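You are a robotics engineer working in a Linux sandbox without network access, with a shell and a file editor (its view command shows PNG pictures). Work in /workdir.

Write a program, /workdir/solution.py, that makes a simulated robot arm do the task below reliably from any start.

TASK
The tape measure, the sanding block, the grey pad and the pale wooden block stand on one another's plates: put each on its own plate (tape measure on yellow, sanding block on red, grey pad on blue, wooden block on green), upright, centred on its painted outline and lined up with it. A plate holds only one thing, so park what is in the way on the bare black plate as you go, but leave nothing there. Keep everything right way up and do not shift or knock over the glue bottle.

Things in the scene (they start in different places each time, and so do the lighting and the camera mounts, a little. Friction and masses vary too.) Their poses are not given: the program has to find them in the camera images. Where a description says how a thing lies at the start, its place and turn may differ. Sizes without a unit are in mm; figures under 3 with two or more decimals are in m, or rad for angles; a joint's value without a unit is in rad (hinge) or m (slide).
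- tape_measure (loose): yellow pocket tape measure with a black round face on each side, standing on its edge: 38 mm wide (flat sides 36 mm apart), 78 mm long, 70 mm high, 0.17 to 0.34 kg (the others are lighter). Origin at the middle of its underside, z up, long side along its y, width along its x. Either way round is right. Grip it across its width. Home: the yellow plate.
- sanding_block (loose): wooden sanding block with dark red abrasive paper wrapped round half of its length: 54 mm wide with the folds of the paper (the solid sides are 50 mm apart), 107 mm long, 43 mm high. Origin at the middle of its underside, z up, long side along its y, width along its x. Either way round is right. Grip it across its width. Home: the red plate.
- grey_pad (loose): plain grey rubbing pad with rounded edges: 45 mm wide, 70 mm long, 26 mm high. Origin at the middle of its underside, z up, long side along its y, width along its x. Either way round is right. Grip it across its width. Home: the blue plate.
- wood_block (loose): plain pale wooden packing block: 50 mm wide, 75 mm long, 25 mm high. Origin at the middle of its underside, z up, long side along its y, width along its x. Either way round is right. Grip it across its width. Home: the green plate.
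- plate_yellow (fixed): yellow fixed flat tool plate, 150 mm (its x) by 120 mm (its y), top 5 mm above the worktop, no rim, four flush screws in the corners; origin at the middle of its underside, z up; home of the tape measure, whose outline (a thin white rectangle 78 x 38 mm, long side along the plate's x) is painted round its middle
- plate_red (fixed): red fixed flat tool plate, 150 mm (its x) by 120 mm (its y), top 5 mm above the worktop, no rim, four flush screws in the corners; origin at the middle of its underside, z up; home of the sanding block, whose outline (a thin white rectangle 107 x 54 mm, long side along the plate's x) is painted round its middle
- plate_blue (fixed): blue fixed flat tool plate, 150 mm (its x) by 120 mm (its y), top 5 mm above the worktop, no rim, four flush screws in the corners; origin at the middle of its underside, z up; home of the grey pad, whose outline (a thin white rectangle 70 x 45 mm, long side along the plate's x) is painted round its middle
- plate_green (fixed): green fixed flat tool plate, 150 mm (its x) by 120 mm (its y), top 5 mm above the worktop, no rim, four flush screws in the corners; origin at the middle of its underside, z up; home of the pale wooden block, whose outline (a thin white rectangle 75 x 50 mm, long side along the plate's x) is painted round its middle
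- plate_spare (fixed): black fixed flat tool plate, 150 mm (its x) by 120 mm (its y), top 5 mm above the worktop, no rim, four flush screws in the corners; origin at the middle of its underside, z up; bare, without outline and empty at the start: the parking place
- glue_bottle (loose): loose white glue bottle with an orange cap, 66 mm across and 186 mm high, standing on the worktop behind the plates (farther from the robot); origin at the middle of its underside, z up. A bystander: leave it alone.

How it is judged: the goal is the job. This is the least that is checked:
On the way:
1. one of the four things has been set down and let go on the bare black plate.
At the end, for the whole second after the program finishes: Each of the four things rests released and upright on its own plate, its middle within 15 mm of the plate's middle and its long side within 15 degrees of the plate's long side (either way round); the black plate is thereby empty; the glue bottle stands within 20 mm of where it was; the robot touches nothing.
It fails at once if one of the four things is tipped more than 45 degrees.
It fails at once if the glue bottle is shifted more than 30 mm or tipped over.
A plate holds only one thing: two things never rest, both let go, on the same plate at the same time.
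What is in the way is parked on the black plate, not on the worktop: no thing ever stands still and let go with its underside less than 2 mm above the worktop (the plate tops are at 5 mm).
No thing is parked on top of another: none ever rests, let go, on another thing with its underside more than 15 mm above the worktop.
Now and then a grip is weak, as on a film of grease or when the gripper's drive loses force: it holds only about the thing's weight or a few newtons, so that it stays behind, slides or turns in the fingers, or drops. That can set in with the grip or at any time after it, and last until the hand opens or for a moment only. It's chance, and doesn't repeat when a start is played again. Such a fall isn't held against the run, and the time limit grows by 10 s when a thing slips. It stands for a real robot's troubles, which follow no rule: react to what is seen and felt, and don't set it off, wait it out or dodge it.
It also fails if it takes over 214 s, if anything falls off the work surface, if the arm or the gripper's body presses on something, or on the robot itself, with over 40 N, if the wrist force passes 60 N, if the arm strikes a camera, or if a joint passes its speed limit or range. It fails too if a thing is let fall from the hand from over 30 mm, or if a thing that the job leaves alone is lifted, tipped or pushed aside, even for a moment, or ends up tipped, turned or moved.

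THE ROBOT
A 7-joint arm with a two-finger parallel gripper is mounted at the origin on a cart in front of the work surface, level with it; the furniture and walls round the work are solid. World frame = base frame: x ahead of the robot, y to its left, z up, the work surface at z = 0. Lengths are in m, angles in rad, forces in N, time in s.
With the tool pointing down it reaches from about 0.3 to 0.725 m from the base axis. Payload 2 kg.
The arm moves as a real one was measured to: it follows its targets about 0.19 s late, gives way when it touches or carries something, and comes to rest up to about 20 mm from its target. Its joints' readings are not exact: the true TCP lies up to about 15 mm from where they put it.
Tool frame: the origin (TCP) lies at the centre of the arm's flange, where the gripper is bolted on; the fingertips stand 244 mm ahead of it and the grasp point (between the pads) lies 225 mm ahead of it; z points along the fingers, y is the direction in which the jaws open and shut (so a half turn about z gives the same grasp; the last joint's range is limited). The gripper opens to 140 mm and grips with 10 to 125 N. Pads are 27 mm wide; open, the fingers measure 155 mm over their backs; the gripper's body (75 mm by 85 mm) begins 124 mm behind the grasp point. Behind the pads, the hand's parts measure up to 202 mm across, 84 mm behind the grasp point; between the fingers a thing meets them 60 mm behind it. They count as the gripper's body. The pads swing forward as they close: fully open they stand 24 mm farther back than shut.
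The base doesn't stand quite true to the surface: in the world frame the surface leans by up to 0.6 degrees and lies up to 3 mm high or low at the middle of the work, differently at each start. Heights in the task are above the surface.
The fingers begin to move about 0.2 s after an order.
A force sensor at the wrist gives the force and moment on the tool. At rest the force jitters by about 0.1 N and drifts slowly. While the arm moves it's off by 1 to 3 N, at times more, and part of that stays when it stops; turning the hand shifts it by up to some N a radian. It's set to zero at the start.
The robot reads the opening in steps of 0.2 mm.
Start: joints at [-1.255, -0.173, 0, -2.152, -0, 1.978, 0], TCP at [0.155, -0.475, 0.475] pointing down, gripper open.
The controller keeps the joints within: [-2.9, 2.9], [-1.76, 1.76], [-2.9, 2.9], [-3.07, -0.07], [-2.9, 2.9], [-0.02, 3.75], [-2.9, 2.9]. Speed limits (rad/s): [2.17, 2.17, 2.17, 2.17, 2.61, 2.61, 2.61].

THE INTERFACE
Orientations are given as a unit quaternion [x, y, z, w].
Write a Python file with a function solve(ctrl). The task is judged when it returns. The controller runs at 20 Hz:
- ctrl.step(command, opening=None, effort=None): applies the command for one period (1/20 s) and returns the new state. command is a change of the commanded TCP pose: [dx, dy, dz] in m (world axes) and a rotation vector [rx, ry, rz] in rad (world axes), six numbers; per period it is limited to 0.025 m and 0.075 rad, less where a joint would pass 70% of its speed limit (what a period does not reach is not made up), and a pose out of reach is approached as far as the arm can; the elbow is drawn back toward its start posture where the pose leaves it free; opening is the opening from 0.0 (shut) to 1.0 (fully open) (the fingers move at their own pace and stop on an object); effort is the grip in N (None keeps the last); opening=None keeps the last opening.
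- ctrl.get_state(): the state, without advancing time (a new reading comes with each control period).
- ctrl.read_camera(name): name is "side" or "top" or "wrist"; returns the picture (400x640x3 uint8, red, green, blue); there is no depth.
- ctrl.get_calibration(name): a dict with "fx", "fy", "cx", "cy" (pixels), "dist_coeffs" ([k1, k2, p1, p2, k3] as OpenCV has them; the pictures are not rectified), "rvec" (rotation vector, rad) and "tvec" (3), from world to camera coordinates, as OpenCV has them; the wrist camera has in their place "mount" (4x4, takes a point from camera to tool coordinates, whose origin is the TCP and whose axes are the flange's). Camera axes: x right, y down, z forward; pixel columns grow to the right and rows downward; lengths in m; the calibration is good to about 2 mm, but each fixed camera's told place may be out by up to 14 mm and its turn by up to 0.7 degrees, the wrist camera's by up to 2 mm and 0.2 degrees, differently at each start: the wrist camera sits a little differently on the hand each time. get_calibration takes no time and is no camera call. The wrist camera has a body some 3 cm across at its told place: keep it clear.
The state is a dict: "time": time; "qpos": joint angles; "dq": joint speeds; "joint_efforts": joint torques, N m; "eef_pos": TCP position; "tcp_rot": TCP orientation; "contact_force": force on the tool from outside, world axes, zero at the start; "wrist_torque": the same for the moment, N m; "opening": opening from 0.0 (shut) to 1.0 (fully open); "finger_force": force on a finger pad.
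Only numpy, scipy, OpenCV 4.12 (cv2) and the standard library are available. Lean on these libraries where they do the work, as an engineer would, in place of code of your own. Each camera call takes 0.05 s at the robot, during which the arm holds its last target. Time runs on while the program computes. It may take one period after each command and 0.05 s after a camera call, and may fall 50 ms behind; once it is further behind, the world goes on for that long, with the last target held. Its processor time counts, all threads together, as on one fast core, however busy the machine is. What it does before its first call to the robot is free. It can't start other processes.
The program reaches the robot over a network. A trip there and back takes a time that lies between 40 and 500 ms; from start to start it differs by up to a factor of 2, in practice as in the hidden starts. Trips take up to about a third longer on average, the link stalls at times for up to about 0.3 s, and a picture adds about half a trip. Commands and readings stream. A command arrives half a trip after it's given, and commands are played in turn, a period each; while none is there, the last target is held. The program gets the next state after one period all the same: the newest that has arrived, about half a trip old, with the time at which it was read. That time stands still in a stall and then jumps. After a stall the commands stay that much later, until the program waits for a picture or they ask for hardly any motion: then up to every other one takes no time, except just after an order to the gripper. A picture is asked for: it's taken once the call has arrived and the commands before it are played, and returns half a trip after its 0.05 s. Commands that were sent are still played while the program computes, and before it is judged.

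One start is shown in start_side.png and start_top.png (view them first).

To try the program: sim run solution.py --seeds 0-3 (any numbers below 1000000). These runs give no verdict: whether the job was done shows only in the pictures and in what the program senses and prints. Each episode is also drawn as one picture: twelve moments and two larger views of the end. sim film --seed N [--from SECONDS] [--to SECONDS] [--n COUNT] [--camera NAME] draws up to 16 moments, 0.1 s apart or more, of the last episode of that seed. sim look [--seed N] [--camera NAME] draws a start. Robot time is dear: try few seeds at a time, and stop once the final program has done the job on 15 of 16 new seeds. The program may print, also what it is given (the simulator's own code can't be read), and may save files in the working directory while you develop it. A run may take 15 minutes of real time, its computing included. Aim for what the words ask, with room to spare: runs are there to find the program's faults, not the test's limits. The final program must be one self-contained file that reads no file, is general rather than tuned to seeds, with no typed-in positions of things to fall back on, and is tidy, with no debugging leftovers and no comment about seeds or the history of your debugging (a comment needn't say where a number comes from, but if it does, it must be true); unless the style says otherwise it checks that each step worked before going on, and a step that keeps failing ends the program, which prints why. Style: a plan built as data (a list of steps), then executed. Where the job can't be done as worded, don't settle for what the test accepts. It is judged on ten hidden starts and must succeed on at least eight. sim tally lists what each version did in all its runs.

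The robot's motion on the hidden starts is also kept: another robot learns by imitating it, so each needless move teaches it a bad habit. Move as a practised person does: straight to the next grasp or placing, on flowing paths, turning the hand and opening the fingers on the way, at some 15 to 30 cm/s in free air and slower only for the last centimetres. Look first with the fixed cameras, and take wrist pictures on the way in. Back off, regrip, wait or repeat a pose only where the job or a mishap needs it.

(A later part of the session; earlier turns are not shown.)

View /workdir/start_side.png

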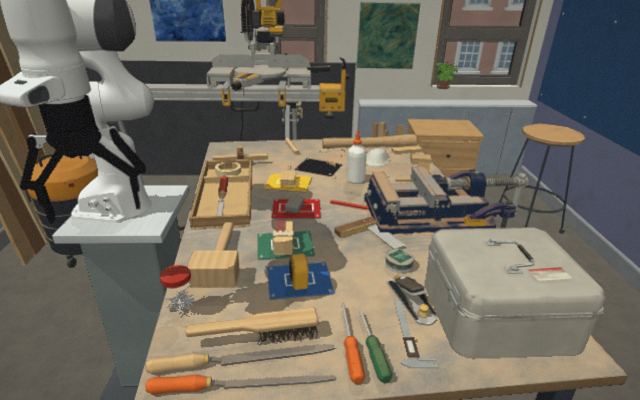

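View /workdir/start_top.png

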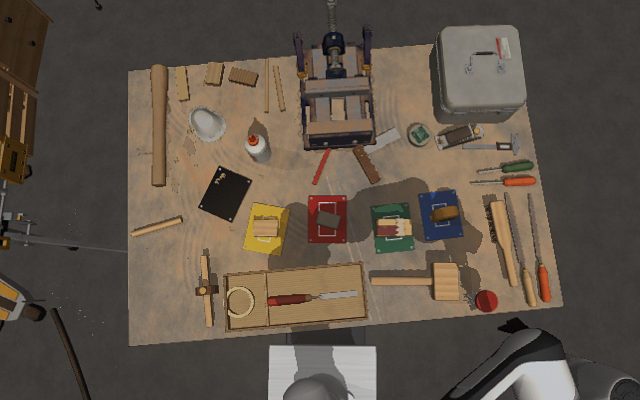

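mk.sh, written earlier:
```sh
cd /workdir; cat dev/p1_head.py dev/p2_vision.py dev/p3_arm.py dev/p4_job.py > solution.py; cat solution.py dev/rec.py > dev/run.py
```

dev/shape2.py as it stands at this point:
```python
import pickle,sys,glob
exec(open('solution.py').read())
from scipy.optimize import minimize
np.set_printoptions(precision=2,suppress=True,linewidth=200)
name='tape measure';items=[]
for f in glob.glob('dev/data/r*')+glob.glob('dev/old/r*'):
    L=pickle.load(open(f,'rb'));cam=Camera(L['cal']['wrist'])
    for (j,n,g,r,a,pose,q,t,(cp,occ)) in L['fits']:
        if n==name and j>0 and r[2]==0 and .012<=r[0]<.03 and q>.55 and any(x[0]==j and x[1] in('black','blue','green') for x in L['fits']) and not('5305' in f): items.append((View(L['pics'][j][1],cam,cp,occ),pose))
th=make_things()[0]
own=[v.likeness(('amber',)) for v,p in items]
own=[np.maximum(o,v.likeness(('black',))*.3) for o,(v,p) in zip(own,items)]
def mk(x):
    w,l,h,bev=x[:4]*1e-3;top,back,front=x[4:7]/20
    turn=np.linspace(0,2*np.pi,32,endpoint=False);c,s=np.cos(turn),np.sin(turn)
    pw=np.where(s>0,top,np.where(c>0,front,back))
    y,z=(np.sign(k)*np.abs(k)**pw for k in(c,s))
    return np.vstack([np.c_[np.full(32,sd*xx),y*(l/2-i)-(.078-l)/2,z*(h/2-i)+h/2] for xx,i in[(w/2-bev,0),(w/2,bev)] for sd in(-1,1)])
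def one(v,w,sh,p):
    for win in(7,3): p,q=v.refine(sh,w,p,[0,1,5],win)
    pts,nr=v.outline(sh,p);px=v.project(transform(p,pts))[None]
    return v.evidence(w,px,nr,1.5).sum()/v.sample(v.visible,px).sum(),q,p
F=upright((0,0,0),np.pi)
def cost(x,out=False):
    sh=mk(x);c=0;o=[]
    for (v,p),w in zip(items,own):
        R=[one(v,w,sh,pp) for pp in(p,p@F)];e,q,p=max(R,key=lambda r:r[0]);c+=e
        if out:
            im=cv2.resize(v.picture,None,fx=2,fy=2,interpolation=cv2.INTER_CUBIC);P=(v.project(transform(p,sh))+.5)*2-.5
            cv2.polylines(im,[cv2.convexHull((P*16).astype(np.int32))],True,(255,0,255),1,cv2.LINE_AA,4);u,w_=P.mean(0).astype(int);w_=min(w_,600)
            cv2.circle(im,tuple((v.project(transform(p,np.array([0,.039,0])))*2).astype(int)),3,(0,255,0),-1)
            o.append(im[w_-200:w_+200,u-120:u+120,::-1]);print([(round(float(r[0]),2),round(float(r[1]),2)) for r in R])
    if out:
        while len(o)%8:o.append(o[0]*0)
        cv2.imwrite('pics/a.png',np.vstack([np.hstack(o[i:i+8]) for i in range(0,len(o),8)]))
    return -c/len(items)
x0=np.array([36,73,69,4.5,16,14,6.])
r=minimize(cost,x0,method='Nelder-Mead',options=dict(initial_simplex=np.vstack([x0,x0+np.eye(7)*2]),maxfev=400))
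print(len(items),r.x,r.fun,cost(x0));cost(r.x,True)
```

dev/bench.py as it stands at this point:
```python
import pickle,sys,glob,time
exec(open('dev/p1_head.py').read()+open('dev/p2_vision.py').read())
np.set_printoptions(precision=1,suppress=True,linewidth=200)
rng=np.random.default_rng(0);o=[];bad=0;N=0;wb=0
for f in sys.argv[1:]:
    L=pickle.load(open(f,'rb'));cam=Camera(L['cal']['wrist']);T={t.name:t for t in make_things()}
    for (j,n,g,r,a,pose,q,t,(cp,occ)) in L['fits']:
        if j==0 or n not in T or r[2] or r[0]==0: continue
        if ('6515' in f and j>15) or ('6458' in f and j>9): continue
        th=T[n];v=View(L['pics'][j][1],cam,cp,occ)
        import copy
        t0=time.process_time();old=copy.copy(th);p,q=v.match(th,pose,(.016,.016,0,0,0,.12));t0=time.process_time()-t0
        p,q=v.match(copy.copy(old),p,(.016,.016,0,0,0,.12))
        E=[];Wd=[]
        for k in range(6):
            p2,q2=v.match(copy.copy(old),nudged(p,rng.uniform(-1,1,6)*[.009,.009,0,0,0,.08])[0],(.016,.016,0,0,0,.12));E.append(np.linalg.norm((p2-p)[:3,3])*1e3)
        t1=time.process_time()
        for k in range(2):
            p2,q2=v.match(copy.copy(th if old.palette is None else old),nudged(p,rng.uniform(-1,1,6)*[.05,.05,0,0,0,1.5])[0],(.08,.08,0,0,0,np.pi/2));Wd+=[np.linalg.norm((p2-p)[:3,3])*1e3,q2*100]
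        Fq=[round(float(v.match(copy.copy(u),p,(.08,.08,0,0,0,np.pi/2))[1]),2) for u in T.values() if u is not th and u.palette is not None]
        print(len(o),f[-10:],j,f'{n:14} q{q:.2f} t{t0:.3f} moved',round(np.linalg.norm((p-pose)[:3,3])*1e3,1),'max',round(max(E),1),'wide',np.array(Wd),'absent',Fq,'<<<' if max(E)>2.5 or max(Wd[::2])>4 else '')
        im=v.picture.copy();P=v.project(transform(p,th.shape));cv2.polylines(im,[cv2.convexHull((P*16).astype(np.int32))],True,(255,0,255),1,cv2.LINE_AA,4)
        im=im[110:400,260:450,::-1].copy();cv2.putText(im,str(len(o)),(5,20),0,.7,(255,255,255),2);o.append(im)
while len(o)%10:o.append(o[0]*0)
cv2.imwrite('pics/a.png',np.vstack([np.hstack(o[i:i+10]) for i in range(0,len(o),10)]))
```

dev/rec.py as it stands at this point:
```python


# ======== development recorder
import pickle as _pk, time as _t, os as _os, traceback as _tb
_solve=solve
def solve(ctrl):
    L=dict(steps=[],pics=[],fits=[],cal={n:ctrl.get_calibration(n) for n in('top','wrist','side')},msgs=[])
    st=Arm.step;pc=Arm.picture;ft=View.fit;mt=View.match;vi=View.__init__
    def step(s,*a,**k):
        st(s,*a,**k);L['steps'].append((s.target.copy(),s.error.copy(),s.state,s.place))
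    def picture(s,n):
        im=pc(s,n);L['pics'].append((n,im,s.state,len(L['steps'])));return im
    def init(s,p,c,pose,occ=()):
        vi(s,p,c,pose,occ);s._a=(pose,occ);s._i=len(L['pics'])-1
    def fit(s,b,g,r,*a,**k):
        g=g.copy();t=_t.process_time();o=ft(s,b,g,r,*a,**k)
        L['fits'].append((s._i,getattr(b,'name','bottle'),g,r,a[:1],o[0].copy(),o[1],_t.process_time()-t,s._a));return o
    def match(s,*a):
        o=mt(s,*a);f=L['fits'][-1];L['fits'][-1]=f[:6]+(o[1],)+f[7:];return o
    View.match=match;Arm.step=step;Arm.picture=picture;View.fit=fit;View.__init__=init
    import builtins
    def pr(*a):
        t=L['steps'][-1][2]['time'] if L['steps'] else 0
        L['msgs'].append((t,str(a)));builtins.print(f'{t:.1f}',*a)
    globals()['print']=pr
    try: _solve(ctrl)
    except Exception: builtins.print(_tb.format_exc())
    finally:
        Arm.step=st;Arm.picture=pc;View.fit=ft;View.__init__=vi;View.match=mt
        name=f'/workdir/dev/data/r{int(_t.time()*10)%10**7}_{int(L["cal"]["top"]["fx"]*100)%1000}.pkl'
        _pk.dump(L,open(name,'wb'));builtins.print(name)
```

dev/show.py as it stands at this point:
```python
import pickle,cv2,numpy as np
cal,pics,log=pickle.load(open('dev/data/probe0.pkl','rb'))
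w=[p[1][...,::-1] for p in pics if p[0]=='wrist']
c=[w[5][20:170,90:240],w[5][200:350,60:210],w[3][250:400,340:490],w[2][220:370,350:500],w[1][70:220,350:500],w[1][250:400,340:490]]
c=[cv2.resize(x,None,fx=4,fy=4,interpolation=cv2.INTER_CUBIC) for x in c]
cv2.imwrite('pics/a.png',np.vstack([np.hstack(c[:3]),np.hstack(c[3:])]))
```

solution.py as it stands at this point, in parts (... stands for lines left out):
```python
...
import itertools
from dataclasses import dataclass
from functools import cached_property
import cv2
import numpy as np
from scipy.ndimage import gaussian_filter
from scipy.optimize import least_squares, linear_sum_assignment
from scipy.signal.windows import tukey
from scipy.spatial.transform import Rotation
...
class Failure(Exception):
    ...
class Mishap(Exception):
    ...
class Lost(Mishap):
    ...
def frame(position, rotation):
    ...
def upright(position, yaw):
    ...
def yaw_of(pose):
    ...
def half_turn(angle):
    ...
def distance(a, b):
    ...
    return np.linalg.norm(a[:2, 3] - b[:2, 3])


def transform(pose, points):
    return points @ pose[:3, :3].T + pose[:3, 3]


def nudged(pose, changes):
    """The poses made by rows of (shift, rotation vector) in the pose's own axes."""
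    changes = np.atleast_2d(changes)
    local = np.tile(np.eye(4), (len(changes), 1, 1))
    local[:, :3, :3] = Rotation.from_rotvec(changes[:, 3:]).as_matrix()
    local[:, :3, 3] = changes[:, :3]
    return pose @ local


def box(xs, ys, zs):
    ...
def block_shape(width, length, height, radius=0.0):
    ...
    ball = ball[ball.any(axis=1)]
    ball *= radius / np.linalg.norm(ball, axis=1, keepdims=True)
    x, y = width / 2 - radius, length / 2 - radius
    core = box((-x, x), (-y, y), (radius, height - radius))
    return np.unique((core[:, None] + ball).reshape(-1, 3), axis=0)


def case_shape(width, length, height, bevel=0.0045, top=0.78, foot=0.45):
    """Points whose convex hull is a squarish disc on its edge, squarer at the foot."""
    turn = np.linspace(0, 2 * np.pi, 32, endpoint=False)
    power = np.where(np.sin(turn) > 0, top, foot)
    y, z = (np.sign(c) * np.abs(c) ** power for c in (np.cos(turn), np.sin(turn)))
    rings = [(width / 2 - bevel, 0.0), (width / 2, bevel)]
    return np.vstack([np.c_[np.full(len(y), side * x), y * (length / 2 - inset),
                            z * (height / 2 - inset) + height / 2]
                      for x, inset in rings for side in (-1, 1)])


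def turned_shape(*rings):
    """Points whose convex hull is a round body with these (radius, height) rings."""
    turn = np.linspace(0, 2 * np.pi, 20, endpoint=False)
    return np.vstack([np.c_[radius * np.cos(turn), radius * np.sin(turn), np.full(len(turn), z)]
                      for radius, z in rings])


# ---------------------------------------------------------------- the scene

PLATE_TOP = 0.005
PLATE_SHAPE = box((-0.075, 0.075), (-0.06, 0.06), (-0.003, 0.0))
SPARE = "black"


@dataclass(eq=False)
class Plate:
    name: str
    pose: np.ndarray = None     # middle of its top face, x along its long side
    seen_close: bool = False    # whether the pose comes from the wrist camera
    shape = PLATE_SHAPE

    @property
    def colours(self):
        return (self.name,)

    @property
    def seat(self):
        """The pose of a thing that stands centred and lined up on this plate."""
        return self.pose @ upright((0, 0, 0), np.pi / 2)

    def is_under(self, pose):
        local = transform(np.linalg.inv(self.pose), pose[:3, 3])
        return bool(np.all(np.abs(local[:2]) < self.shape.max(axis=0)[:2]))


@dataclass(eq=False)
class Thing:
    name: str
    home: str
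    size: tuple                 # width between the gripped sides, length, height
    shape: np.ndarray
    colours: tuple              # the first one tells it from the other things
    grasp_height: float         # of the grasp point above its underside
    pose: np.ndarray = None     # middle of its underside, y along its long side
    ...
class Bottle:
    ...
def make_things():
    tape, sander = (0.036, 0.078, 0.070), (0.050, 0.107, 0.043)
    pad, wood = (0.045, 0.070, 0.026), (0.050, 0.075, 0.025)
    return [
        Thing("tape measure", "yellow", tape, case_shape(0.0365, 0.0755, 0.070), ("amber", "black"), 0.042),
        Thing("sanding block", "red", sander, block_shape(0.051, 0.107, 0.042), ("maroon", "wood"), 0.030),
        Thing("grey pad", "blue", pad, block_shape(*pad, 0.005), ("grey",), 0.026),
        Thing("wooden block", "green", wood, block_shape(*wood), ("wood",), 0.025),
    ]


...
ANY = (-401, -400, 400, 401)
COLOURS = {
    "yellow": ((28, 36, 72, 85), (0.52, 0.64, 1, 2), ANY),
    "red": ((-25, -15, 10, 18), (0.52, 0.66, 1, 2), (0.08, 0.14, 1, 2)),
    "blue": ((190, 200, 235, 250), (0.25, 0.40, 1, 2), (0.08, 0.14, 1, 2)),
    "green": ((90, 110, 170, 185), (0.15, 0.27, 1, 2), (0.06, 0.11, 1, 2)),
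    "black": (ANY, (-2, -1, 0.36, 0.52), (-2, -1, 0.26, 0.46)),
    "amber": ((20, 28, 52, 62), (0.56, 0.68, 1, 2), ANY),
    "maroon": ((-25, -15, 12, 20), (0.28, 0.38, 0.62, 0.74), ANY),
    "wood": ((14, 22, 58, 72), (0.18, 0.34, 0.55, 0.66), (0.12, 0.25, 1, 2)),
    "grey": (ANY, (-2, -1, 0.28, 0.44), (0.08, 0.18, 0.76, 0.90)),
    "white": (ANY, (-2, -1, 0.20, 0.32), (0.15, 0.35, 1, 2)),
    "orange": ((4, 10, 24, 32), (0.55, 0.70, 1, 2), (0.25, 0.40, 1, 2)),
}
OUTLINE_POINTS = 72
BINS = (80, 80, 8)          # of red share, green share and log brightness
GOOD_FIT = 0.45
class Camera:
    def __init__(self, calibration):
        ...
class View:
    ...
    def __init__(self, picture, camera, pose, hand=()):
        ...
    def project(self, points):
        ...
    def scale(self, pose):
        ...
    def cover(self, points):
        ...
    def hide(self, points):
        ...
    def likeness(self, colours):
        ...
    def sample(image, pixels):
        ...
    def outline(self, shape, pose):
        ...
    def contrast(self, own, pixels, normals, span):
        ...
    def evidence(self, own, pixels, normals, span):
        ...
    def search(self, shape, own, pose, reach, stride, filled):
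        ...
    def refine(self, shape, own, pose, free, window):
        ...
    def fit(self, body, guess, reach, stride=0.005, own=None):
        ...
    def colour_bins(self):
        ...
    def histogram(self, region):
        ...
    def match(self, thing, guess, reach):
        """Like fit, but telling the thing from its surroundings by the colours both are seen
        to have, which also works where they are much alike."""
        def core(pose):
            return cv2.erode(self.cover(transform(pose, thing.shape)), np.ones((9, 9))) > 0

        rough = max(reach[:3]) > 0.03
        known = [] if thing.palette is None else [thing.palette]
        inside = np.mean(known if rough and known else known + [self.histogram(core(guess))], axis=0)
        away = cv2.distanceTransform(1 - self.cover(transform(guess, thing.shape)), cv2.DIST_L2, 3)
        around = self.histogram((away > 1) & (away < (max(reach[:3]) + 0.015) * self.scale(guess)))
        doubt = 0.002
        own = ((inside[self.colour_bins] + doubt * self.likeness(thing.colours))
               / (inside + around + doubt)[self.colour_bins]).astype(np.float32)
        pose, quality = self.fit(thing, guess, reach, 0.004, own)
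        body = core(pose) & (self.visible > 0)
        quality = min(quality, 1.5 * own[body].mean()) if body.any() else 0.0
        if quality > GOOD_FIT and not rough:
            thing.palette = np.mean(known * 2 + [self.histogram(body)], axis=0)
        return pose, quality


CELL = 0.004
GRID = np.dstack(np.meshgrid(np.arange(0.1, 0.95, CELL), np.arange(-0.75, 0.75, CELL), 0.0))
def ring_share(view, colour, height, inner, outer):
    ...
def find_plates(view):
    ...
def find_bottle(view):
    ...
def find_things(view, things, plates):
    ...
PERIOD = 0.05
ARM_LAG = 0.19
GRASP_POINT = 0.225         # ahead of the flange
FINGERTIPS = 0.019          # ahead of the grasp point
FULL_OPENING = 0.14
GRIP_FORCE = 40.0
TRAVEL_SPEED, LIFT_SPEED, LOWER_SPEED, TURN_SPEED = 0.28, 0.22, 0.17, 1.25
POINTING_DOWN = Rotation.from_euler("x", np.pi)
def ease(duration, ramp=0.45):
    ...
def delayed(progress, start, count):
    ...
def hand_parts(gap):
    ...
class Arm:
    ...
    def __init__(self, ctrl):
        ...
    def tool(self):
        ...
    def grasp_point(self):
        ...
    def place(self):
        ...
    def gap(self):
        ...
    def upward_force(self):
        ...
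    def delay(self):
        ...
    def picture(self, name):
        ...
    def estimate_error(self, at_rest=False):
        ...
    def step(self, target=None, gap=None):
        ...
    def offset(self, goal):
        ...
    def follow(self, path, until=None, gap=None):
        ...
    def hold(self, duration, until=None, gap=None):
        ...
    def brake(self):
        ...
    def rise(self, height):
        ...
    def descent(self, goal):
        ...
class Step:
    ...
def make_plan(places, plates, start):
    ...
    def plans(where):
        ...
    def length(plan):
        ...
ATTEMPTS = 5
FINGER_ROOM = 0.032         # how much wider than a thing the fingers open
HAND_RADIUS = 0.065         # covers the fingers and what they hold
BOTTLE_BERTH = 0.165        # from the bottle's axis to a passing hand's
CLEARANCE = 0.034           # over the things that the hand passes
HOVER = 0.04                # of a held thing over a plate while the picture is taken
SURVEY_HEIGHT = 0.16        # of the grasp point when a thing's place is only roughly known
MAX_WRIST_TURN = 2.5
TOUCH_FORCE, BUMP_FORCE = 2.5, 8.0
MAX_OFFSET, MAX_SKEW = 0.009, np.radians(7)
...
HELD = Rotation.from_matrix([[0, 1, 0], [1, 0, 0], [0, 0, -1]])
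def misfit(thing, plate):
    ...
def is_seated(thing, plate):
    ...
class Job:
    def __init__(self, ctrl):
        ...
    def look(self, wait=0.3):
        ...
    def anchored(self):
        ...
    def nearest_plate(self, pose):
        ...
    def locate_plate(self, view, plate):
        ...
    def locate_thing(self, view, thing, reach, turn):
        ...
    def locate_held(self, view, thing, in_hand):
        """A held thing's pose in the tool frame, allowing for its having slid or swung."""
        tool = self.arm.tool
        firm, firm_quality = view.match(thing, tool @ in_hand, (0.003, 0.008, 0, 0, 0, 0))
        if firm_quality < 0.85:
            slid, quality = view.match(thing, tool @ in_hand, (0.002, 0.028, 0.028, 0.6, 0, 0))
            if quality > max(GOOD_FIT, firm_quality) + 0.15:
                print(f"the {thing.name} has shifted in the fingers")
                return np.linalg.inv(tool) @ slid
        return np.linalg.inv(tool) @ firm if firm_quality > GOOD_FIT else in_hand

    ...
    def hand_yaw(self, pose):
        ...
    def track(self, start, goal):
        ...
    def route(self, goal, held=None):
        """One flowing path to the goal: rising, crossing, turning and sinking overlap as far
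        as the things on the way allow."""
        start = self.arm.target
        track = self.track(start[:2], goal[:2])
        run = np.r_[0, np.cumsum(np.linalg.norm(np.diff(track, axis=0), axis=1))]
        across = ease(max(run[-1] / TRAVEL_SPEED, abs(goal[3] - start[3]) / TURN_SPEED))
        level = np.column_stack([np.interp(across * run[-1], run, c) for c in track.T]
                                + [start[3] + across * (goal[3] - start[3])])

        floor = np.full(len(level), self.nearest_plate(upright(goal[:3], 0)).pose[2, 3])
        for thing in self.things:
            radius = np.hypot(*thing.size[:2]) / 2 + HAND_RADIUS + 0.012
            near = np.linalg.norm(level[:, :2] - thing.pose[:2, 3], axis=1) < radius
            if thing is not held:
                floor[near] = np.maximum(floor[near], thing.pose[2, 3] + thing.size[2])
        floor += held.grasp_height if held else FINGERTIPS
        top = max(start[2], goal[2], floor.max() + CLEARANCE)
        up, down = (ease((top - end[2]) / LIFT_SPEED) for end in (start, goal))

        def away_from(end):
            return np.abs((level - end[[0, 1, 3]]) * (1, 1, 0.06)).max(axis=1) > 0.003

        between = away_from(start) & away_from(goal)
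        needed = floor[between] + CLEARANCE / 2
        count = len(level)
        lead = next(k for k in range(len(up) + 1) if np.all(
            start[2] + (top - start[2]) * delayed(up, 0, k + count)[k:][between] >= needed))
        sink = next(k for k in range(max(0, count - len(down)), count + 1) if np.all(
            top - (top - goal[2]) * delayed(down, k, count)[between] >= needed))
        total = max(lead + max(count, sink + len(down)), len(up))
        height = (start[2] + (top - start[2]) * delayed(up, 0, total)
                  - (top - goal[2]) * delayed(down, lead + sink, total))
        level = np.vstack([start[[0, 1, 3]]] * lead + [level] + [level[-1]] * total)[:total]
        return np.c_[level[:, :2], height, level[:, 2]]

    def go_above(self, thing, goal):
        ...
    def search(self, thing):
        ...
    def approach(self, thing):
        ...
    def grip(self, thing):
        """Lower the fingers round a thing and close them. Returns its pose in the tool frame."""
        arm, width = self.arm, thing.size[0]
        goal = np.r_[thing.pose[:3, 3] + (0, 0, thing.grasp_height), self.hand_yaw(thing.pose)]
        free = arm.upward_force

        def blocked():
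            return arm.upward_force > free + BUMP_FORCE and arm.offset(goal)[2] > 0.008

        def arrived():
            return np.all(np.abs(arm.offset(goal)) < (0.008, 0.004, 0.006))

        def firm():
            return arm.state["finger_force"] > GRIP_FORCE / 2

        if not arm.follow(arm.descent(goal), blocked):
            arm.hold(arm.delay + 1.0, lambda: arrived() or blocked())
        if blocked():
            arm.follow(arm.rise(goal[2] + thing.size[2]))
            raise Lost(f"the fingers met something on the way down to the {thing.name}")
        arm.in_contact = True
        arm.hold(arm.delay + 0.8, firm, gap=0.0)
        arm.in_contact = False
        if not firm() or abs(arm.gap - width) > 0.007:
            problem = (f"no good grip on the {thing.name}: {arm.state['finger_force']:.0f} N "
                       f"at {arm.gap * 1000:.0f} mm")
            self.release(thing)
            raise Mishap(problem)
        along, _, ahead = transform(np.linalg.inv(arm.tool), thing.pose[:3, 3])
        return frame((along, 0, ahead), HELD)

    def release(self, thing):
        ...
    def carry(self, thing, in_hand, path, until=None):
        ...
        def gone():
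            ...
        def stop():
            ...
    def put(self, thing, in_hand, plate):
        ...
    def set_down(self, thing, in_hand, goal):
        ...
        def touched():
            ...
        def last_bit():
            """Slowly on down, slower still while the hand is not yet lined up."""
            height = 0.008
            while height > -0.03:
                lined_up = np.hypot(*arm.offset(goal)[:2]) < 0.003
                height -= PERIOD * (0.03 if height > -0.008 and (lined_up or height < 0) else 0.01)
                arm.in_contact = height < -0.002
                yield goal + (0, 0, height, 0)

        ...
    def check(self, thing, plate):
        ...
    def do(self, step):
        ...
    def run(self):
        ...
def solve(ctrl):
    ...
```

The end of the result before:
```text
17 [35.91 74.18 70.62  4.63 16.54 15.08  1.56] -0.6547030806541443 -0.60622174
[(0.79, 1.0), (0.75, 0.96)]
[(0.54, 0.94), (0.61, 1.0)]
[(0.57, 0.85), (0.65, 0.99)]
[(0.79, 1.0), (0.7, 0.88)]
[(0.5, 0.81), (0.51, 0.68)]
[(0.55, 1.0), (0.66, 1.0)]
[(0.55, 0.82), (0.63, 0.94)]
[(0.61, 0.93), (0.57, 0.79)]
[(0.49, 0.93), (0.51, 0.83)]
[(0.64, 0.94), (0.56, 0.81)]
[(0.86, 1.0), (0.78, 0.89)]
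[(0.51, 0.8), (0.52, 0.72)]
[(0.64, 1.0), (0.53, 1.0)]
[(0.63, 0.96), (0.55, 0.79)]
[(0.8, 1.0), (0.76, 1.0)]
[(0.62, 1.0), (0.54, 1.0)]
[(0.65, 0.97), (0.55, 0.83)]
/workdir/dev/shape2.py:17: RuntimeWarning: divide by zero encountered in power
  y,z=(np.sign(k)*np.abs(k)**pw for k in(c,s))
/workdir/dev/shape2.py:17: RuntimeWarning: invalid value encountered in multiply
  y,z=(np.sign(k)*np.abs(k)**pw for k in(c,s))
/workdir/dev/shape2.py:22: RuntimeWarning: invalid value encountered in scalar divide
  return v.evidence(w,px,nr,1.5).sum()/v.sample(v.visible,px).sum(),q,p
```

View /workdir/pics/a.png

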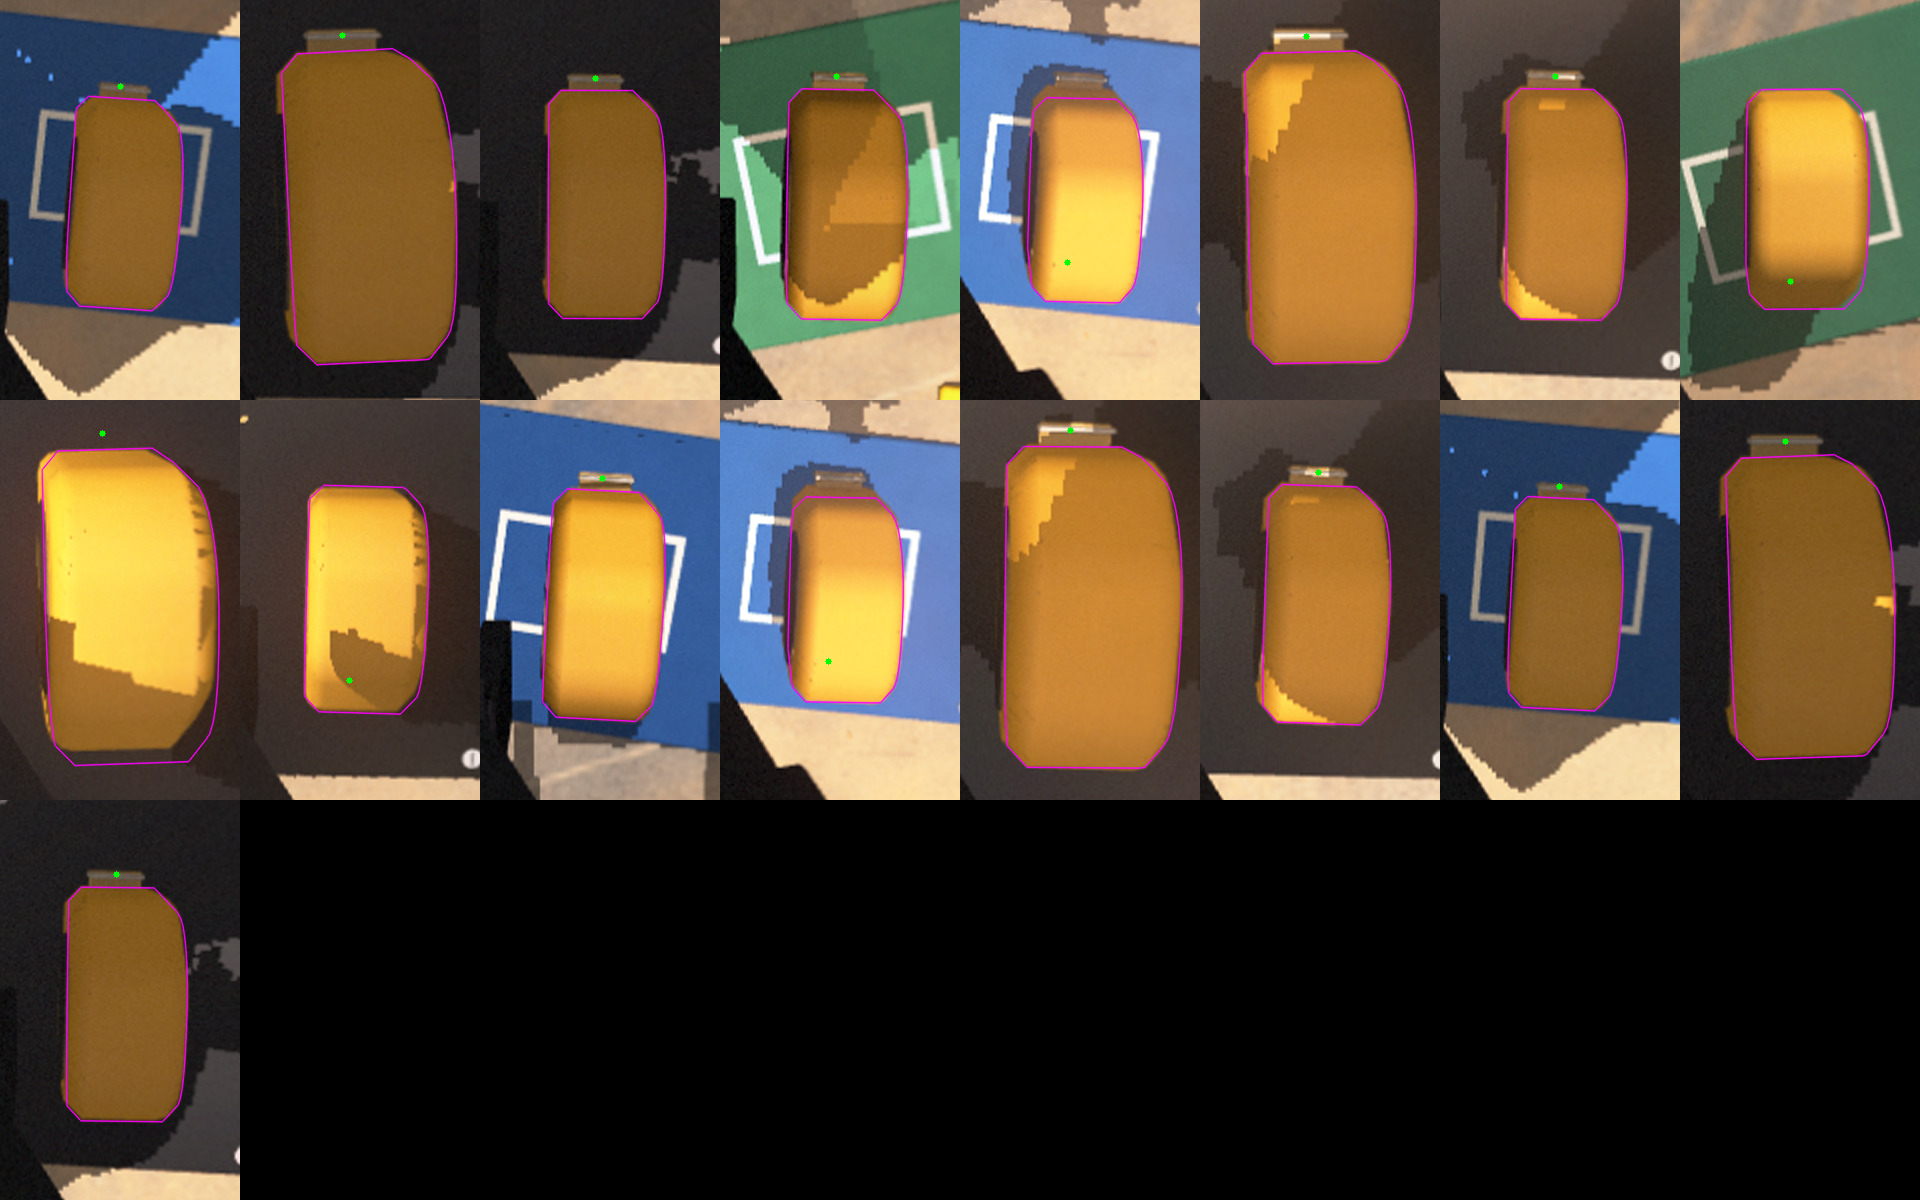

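```bash
cd /workdir; python3 - <<'E'
s=open('dev/shape2.py').read()
s=s.replace("top,back,front=x[4:7]/20","top,back,front,top2=np.maximum(x[4:8]/20,.05)").replace("np.where(s>0,top,","np.where(s>0,np.where(c>0,top2,top),").replace("[36,73,69,4.5,16,14,6.]","[36,74,70,4.5,15,14,3.,20]").replace("np.eye(7)","np.eye(8)").replace("maxfev=400","maxfev=500")
s=s.replace("c+=e\n","c+=e*(3 if len(o)in(7,8,9) else 1)\n        if not out:o.append(0)\n")
open('dev/shape2.py','w').write(s)
E
OMP_NUM_THREADS=1 python3 dev/shape2.py
```

View /workdir/pics/a.png

```text
17 [35.67 73.91 71.64  4.87 13.88  6.51  6.73 22.57] -0.8948888778686523 -0.8747395
[(0.79, 1.0), (0.7, 0.83)]
[(0.48, 0.82), (0.61, 1.0)]
[(0.54, 0.78), (0.65, 0.93)]
[(0.79, 1.0), (0.63, 0.79)]
[(0.51, 0.77), (0.49, 0.55)]
[(0.52, 0.84), (0.66, 1.0)]
[(0.53, 0.83), (0.62, 0.92)]
[(0.71, 1.0), (0.54, 0.79)]
[(0.56, 1.0), (0.46, 0.83)]
[(0.69, 1.0), (0.55, 0.81)]
[(0.86, 1.0), (0.71, 0.96)]
[(0.52, 0.81), (0.5, 0.64)]
[(0.65, 1.0), (0.51, 0.84)]
[(0.62, 0.93), (0.52, 0.81)]
[(0.81, 1.0), (0.68, 0.81)]
[(0.62, 1.0), (0.48, 0.93)]
[(0.64, 0.93), (0.52, 0.9)]
```

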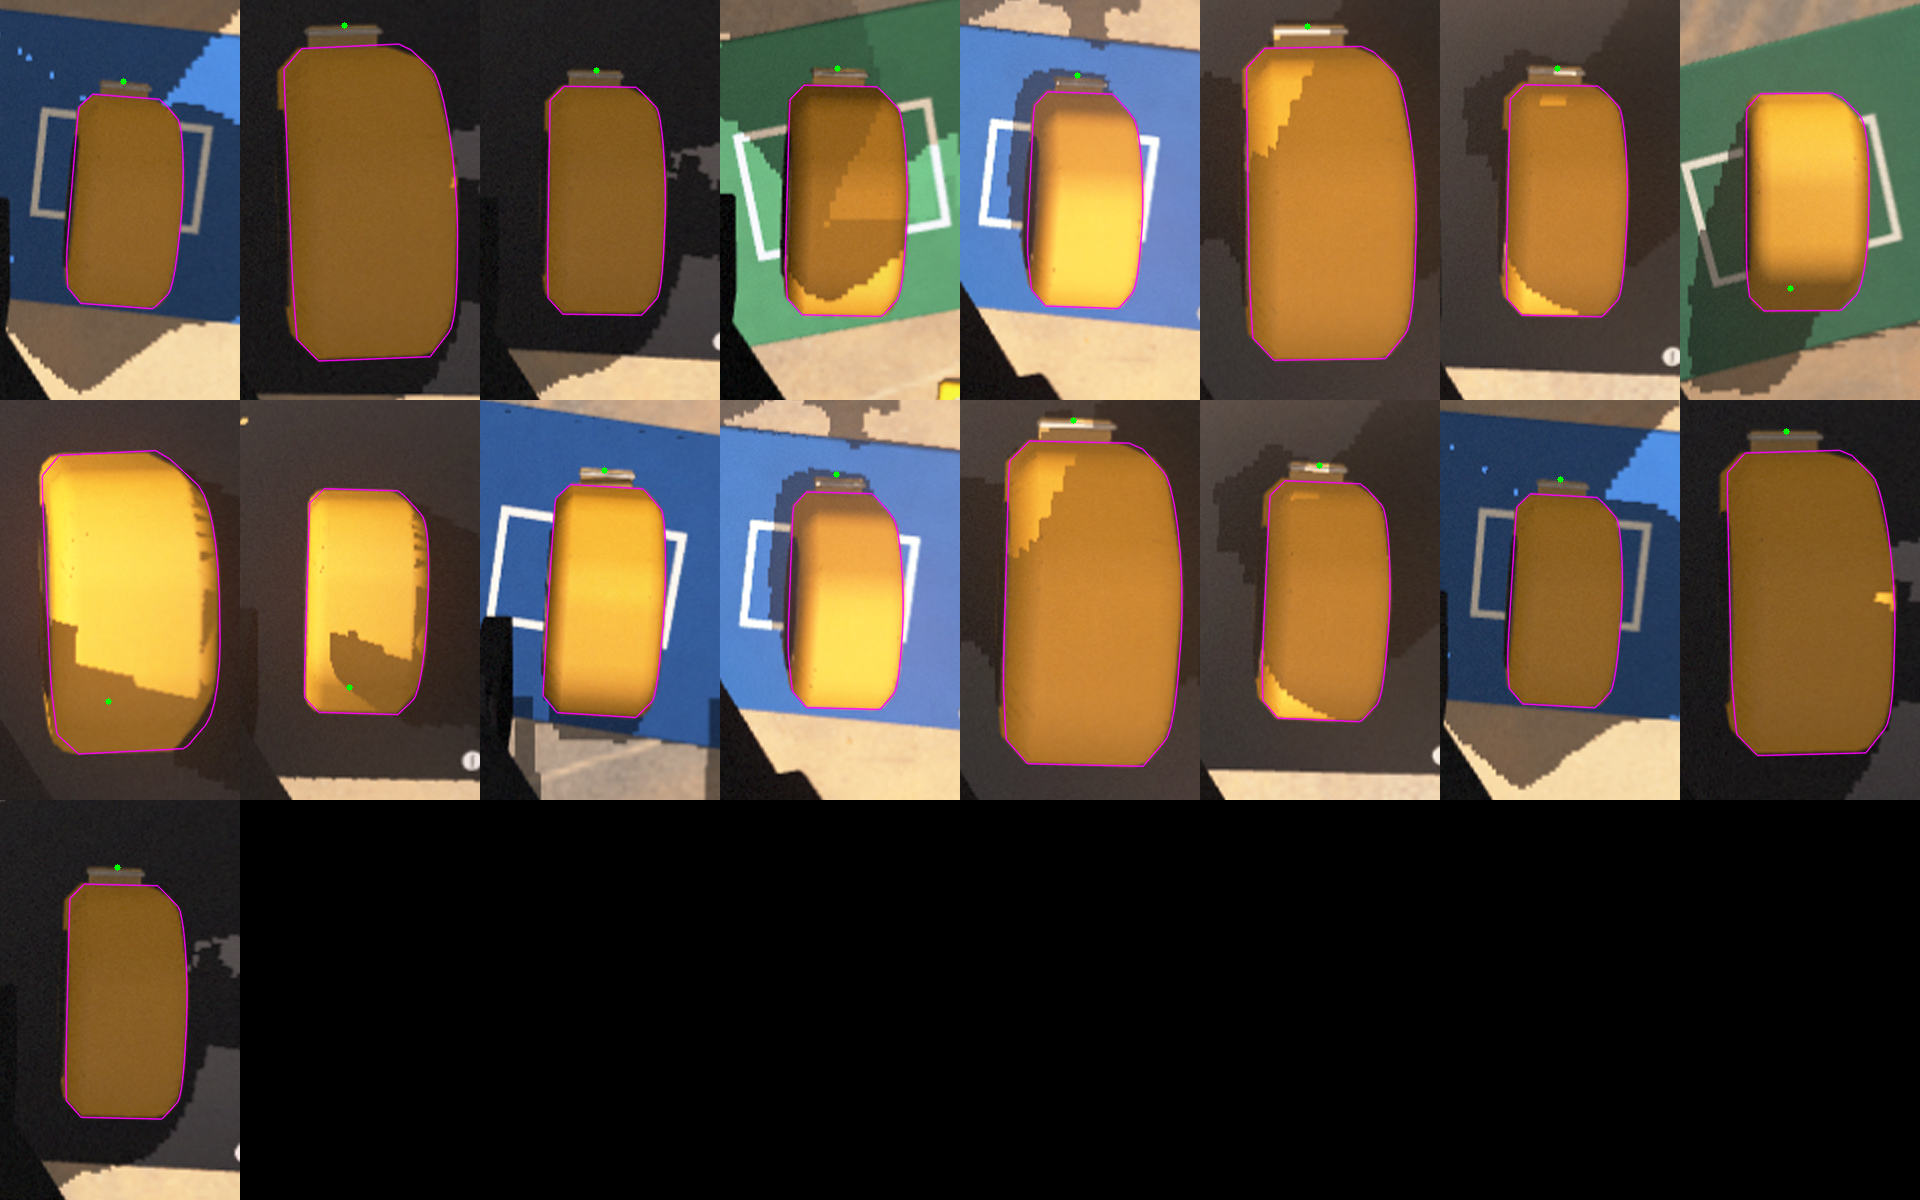

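```bash
cd /workdir; python3 - <<'E'
s=open('dev/p1_head.py').read()
a=s.index('def case_shape');b=s.index('def turned_shape')
s=s[:a]+'''def case_shape(width=0.036, length=0.074, height=0.071, bevel=0.0048, hook=0.004):
    """Points whose convex hull is the tape measure's case: a disc on its edge, square at the
    foot and roundest above the hook, which sticks out at +y."""
    turn = np.linspace(0, 2 * np.pi, 32, endpoint=False)
    cos, sin = np.cos(turn), np.sin(turn)
    roundness = np.where(sin <= 0, 0.33, np.where(cos > 0, 1.1, 0.7))
    y, z = (np.sign(c) * np.abs(c) ** roundness for c in (cos, sin))
    rings = [(width / 2 - bevel, 0.0), (width / 2, bevel)]
    return np.vstack([np.c_[np.full(len(y), side * x), y * (length / 2 - inset) - hook / 2,
                            z * (height / 2 - inset) + height / 2]
                      for x, inset in rings for side in (-1, 1)])


'''+s[b:]
s=s.replace('case_shape(0.0365, 0.0755, 0.070), ("amber", "black"), 0.042)','case_shape(), ("amber", "black"), 0.042,\n              ends_differ=True)')
s=s.replace('''    pose: np.ndarray = None     # middle of its underside''','''    ends_differ: bool = False
    pose: np.ndarray = None     # middle of its underside''')
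s=s.replace('''sander, block_shape(0.051, 0.107, 0.042), ("maroon", "wood"), 0.030)''','''sander, block_shape(0.051, 0.107, 0.042),
              ("maroon", "wood"), 0.030)''')
s=s.replace('''def nudged(''','''def end_for_end(pose):
    return pose @ upright((0, 0, 0), np.pi)


def nudged(''')
open('dev/p1_head.py','w').write(s)
s=open('dev/p2_vision.py').read()
s=s.replace('''0.004, own)
''','''0.004, own)
        if thing.ends_differ:
            other_pose, other_quality = self.fit(thing, end_for_end(guess), reach, 0.004, own)
            if other_quality > quality + 0.04:
                pose, quality = other_pose, other_quality
''')
s=s.replace('''        inside = np.mean(known if rough and known else known + [self.histogram(core(guess))], axis=0)
''','''        fresh = [] if rough and known else [self.histogram(core(guess))]
        inside = np.mean(known + fresh, axis=0)
''')
open('dev/p2_vision.py','w').write(s)
s=open('dev/p4_job.py').read()
s=s.replace('''        along, _, ahead = transform(np.linalg.inv(arm.tool), thing.pose[:3, 3])
        return frame((along, 0, ahead), HELD)''','''        stood = np.linalg.inv(arm.tool) @ thing.pose
        in_hand = frame(stood[:3, 3] * (1, 0, 1), HELD)     # the fingers centre and square it
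        return in_hand if stood[0, 1] > 0 else end_for_end(in_hand)''')
s=s.replace('''                print(f"the {thing.name} has shifted in the fingers")
''','''                if np.linalg.norm((slid - tool @ in_hand)[:3, 3]) > 0.008:
                    print(f"the {thing.name} has shifted in the fingers")
''')
s=s.replace('''        floor += held.grasp_height if held else FINGERTIPS
''','''        floor += held.grasp_height if held else FINGERTIPS
        if held:        # lift first, so as not to drag over a thing that stays behind
            near = np.linalg.norm(level[:, :2] - start[:2], axis=1) < 0.03
            floor[near] = np.maximum(floor[near], start[2] + held.size[2] - held.grasp_height - 0.006)
''')
s=s.replace('''                height -= PERIOD * (0.03 if height > -0.008 and (lined_up or height < 0) else 0.01)
''','''                height -= PERIOD * (0.012 if height > 0 and not lined_up else
                                    0.03 if height > -0.009 else 0.016)
''')
open('dev/p4_job.py','w').write(s)
s=open('dev/rec.py').read()
s=s.replace("o=mt(s,*a);f=L['fits'][-1];L['fits'][-1]=f[:6]+(o[1],)+f[7:];return o","n=len(L['fits']);o=mt(s,*a);f=L['fits'][n];L['fits'][n:]=[f[:5]+(o[0].copy(),o[1])+f[7:]];return o")
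open('dev/rec.py','w').write(s)
E
sh dev/mk.sh; OMP_NUM_THREADS=1 python3 dev/bench.py dev/data/r*.pkl dev/old/r* | grep -E "tape|<<<" | cut -c1-130
cat > dev/t_route.py <<'E'
import pickle
exec(open('solution.py').read())
np.set_printoptions(precision=3,suppress=True,linewidth=200)
cal,pics,log=pickle.load(open('dev/data/probe0.pkl','rb'))
class C:
    def get_calibration(s,n):return cal[n]
    def get_state(s):return pics[0][2]
    def read_camera(s,n):return s.im
out=[]
for sd in range(1,73):
    c=C();c.im=cv2.imread(f'dev/top/{sd}.png')[...,::-1].copy();j=Job(c);a=j.arm;B=j.bottle.pose[:2,3]
    gap=1;bow=0;T=0;vmax=0;q7=0;turn=0;th_gap=1;xm=0
    def go(goal,held=None,half=.09):
        global gap,bow,T,vmax,q7,turn,xm
        p=j.route(goal,held);P=np.vstack([a.target,p]);assert np.allclose(p[-1],goal)
        for x in p:
            if x[2]<.15:
                l=Rotation.from_euler('z',-x[3]).apply(np.r_[B-x[:2],0])[:2];gap=min(gap,np.linalg.norm(np.maximum(np.abs(l)-(.04,half),0))-.033)
        d=goal[:2]-a.target[:2];n=np.array([d[1],-d[0]])/np.linalg.norm(d);bow=max(bow,np.abs((p[:,:2]-goal[:2])@n).max())
        m=np.abs(p[:,1])<.12
        if m.any():xm=max(xm,p[m,0].max())
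        T+=len(p)/20;vmax=max(vmax,np.linalg.norm(np.diff(P[:,:3],axis=0),axis=1).max()*20);q7=max(q7,np.abs(np.arctan2(p[:,1],p[:,0])-p[:,3]).max());turn=max(turn,abs(goal[3]-a.target[3]));a.target=goal.copy()
    for i,s in enumerate(j.plan):
        t=s.thing;go(np.r_[t.pose[:3,3]+(0,0,.16 if i==0 else t.size[2]+.053),j.hand_yaw(t.pose)]);a.target[2]=.005+t.grasp_height
        go(np.r_[s.plate.pose[:3,3]+(0,0,t.grasp_height+.04),j.hand_yaw(s.plate.seat)],t,.08);a.target[2]-=.04;t.pose=s.plate.seat
    out.append([sd,len(j.plan),gap,bow,T,vmax,q7,turn,max(np.linalg.norm(p.pose[:2,3]) for p in j.plates.values()),xm])
o=np.array(out);print('seed n bottlegap bow T vmax q7 turn radius xmid');print(o.min(0),o.max(0),sep='\n')
for k,sg in((2,1),(3,-1),(8,-1),(9,-1)):print(o[(sg*o[:,k]).argsort()[:4]])
E
OMP_NUM_THREADS=1 python3 dev/t_route.py
```

```text
0 0516_9.pkl 1 tape measure   q0.99 t0.034 moved 2.5 max 0.1 wide [ 0.1 87.   0.1 85.5] absent [] 
1 0516_9.pkl 2 tape measure   q1.00 t0.030 moved 3.1 max 0.5 wide [ 0.4 97.1  0.5 60.8] absent [] 
2 0516_9.pkl 3 tape measure   q1.00 t0.027 moved 2.6 max 0.1 wide [ 0.1 97.   0.1 98.5] absent [] 
5 0516_9.pkl 6 grey pad       q0.83 t0.020 moved 3.5 max 3.3 wide [ 0.1 84.7  0.1 83.3] absent [0.0] <<<
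12 0516_9.pkl 13 tape measure   q0.93 t0.026 moved 2.1 max 0.1 wide [ 0.1 93.1  0.  94.4] absent [0.09, 0.49, 0.18] 
13 0516_9.pkl 14 tape measure   q0.95 t0.033 moved 2.7 max 0.3 wide [ 0.3 86.5  0.1 83.8] absent [0.28, 0.26, 0.17] 
14 0516_9.pkl 15 tape measure   q0.77 t0.030 moved 2.7 max 0.1 wide [ 0.1 73.9  0.2 71. ] absent [0.26, 0.22, 0.14] 
15 0578_9.pkl 1 tape measure   q1.00 t0.026 moved 2.4 max 0.0 wide [  0. 100.   0. 100.] absent [] 
16 0578_9.pkl 2 tape measure   q1.00 t0.026 moved 2.7 max 0.3 wide [  0.2 100.    0.1 100. ] absent [] 
17 0578_9.pkl 3 tape measure   q0.93 t0.033 moved 2.5 max 0.1 wide [ 0.  92.6  0.  92.6] absent [] 
21 0578_9.pkl 7 tape measure   q0.94 t0.028 moved 2.3 max 0.0 wide [ 0.  95.8  0.  94.4] absent [0.68] 
22 0578_9.pkl 8 tape measure   q0.94 t0.036 moved 2.4 max 0.5 wide [  0.2  97.1   0.1 100. ] absent [0.57] 
23 0578_9.pkl 9 tape measure   q0.87 t0.031 moved 2.8 max 0.9 wide [ 0.2 88.6  0.5 80. ] absent [0.41] 
36 0589_9.pkl 4 tape measure   q1.00 t0.026 moved 2.4 max 0.1 wide [  0.   98.6   0.  100. ] absent [0.02] 
37 0589_9.pkl 5 tape measure   q1.00 t0.033 moved 2.6 max 0.1 wide [ 0.2 97.   0.  97. ] absent [0.12] 
38 0589_9.pkl 6 tape measure   q0.83 t0.032 moved 2.8 max 1.1 wide [ 0.1 81.2  0.1 82.5] absent [0.01] 
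43 0589_9.pkl 11 grey pad       q1.00 t0.022 moved 0.2 max 0.2 wide [105.6  41.8  91.2  51.4] absent [0.01, 0.07] <<<
61 0731_9.pkl 11 grey pad       q1.00 t0.021 moved 0.3 max 2.5 wide [  0.3  98.6   0.2 100. ] absent [0.11] <<<
62 0731_9.pkl 12 tape measure   q0.93 t0.030 moved 1.9 max 0.1 wide [ 0.1 77.8  0.  88.9] absent [0.34, 0.46] 
63 0731_9.pkl 13 tape measure   q1.00 t0.034 moved 2.1 max 1.0 wide [  0.2 100.    0.1 100. ] absent [0.11, 0.47] 
64 0731_9.pkl 14 tape measure   q0.93 t0.033 moved 2.0 max 0.1 wide [ 0.1 93.4  0.1 90. ] absent [0.14, 0.48] 
68 0731_9.pkl 18 tape measure   q1.00 t0.027 moved 1.9 max 0.2 wide [  0.  100.    0.1 100. ] absent [0.18, 0.53, 0.13] 
69 0731_9.pkl 19 tape measure   q0.95 t0.027 moved 1.8 max 0.3 wide [ 0.1 84.2  0.1 84.2] absent [0.06, 0.29, 0.13] 
70 0731_9.pkl 20 tape measure   q0.93 t0.031 moved 5.7 max 0.4 wide [ 0.3 97.2  0.2 94.4] absent [0.02, 0.4, 0.1] 
73 5305_9.pkl 4 tape measure   q1.00 t0.033 moved 2.1 max 0.0 wide [  0. 100.   0. 100.] absent [0.21] 
74 5305_9.pkl 6 tape measure   q1.00 t0.032 moved 5.2 max 0.3 wide [ 0.2 91.5  0.3 98.1] absent [0.01] 
84 5305_9.pkl 21 sanding block  q0.59 t0.019 moved 0.2 max 3.0 wide [ 0.2 59.3  0.1 63.6] absent [0.0, 0.4, 0.36] <<<
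87 6448_9.pkl 4 tape measure   q1.00 t0.029 moved 3.4 max 0.0 wide [  0.1 100.    0.1 100. ] absent [0.08] 
88 6448_9.pkl 6 tape measure   q0.95 t0.035 moved 1.1 max 0.9 wide [ 0.9 94.8  0.9 91.7] absent [0.06] 
95 6458_9.pkl 1 tape measure   q1.00 t0.028 moved 2.8 max 0.1 wide [  0.1 100.    0.1 100. ] absent [] 
96 6458_9.pkl 3 tape measure   q0.93 t0.032 moved 2.9 max 0.0 wide [ 0.  91.3  0.  91.3] absent [] 
99 6458_9.pkl 7 tape measure   q0.96 t0.033 moved 0.2 max 0.0 wide [ 0.  97.1  0.  95.6] absent [0.68] 
100 6458_9.pkl 9 tape measure   q0.80 t0.030 moved 1.6 max 1.3 wide [ 0.5 81.8  1.4 64.7] absent [0.44] 
101 6515_9.pkl 1 tape measure   q0.97 t0.026 moved 3.5 max 0.1 wide [ 0.  95.7  0.  98.6] absent [] 
102 6515_9.pkl 3 tape measure   q1.00 t0.026 moved 0.6 max 0.1 wide [ 0.1 90.8  0.  60.9] absent [] 
109 6515_9.pkl 13 tape measure   q0.93 t0.031 moved 2.1 max 0.1 wide [ 0.1 93.1  0.  91.7] absent [0.07, 0.51, 0.15] 
110 6515_9.pkl 15 tape measure   q0.80 t0.032 moved 6.3 max 0.2 wide [ 0.  76.8  0.1 75.4] absent [0.26, 0.15, 0.22] 
seed n bottlegap bow T vmax q7 turn radius xmid
[ 1.     5.     0.005  0.    19.6    0.329  1.185  1.527  0.627  0.522]
[72.     6.     0.112  0.12  31.3    0.34   2.338  2.122  0.754  0.645]
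[[60.     6.     0.005  0.01  28.     0.336  1.906  1.737  0.729  0.642]
 [10.     6.     0.015  0.019 22.4    0.333  1.47   1.659  0.735  0.608]
 [26.     6.     0.019  0.01  27.7    0.334  1.48   1.855  0.664  0.615]
 [42.     6.     0.024  0.068 24.5    0.335  1.906  1.82   0.724  0.557]]
[[43.     6.     0.076  0.12  26.05   0.334  1.828  1.687  0.734  0.554]
 [12.     6.     0.057  0.12  26.55   0.34   1.519  1.772  0.701  0.614]
 [52.     6.     0.032  0.12  27.6    0.336  1.545  1.928  0.732  0.553]
 [30.     5.     0.037  0.119 22.7    0.337  1.586  1.985  0.741  0.583]]
[[23.     5.     0.055  0.02  21.95   0.334  1.344  2.122  0.754  0.606]
 [71.     5.     0.048  0.029 21.35   0.336  1.667  1.685  0.746  0.606]
 [17.     5.     0.041  0.1   21.95   0.333  1.593  1.845  0.745  0.593]
 [27.     6.     0.036  0.06  27.85   0.333  1.694  2.1    0.745  0.561]]
[[24.     5.     0.064  0.    21.15   0.336  1.185  1.797  0.701  0.645]
 [60.     6.     0.005  0.01  28.     0.336  1.906  1.737  0.729  0.642]
 [13.     5.     0.066  0.118 21.85   0.333  1.358  1.843  0.745  0.635]
 [70.     5.     0.077  0.06  20.3    0.335  1.698  1.616  0.672  0.629]]
```

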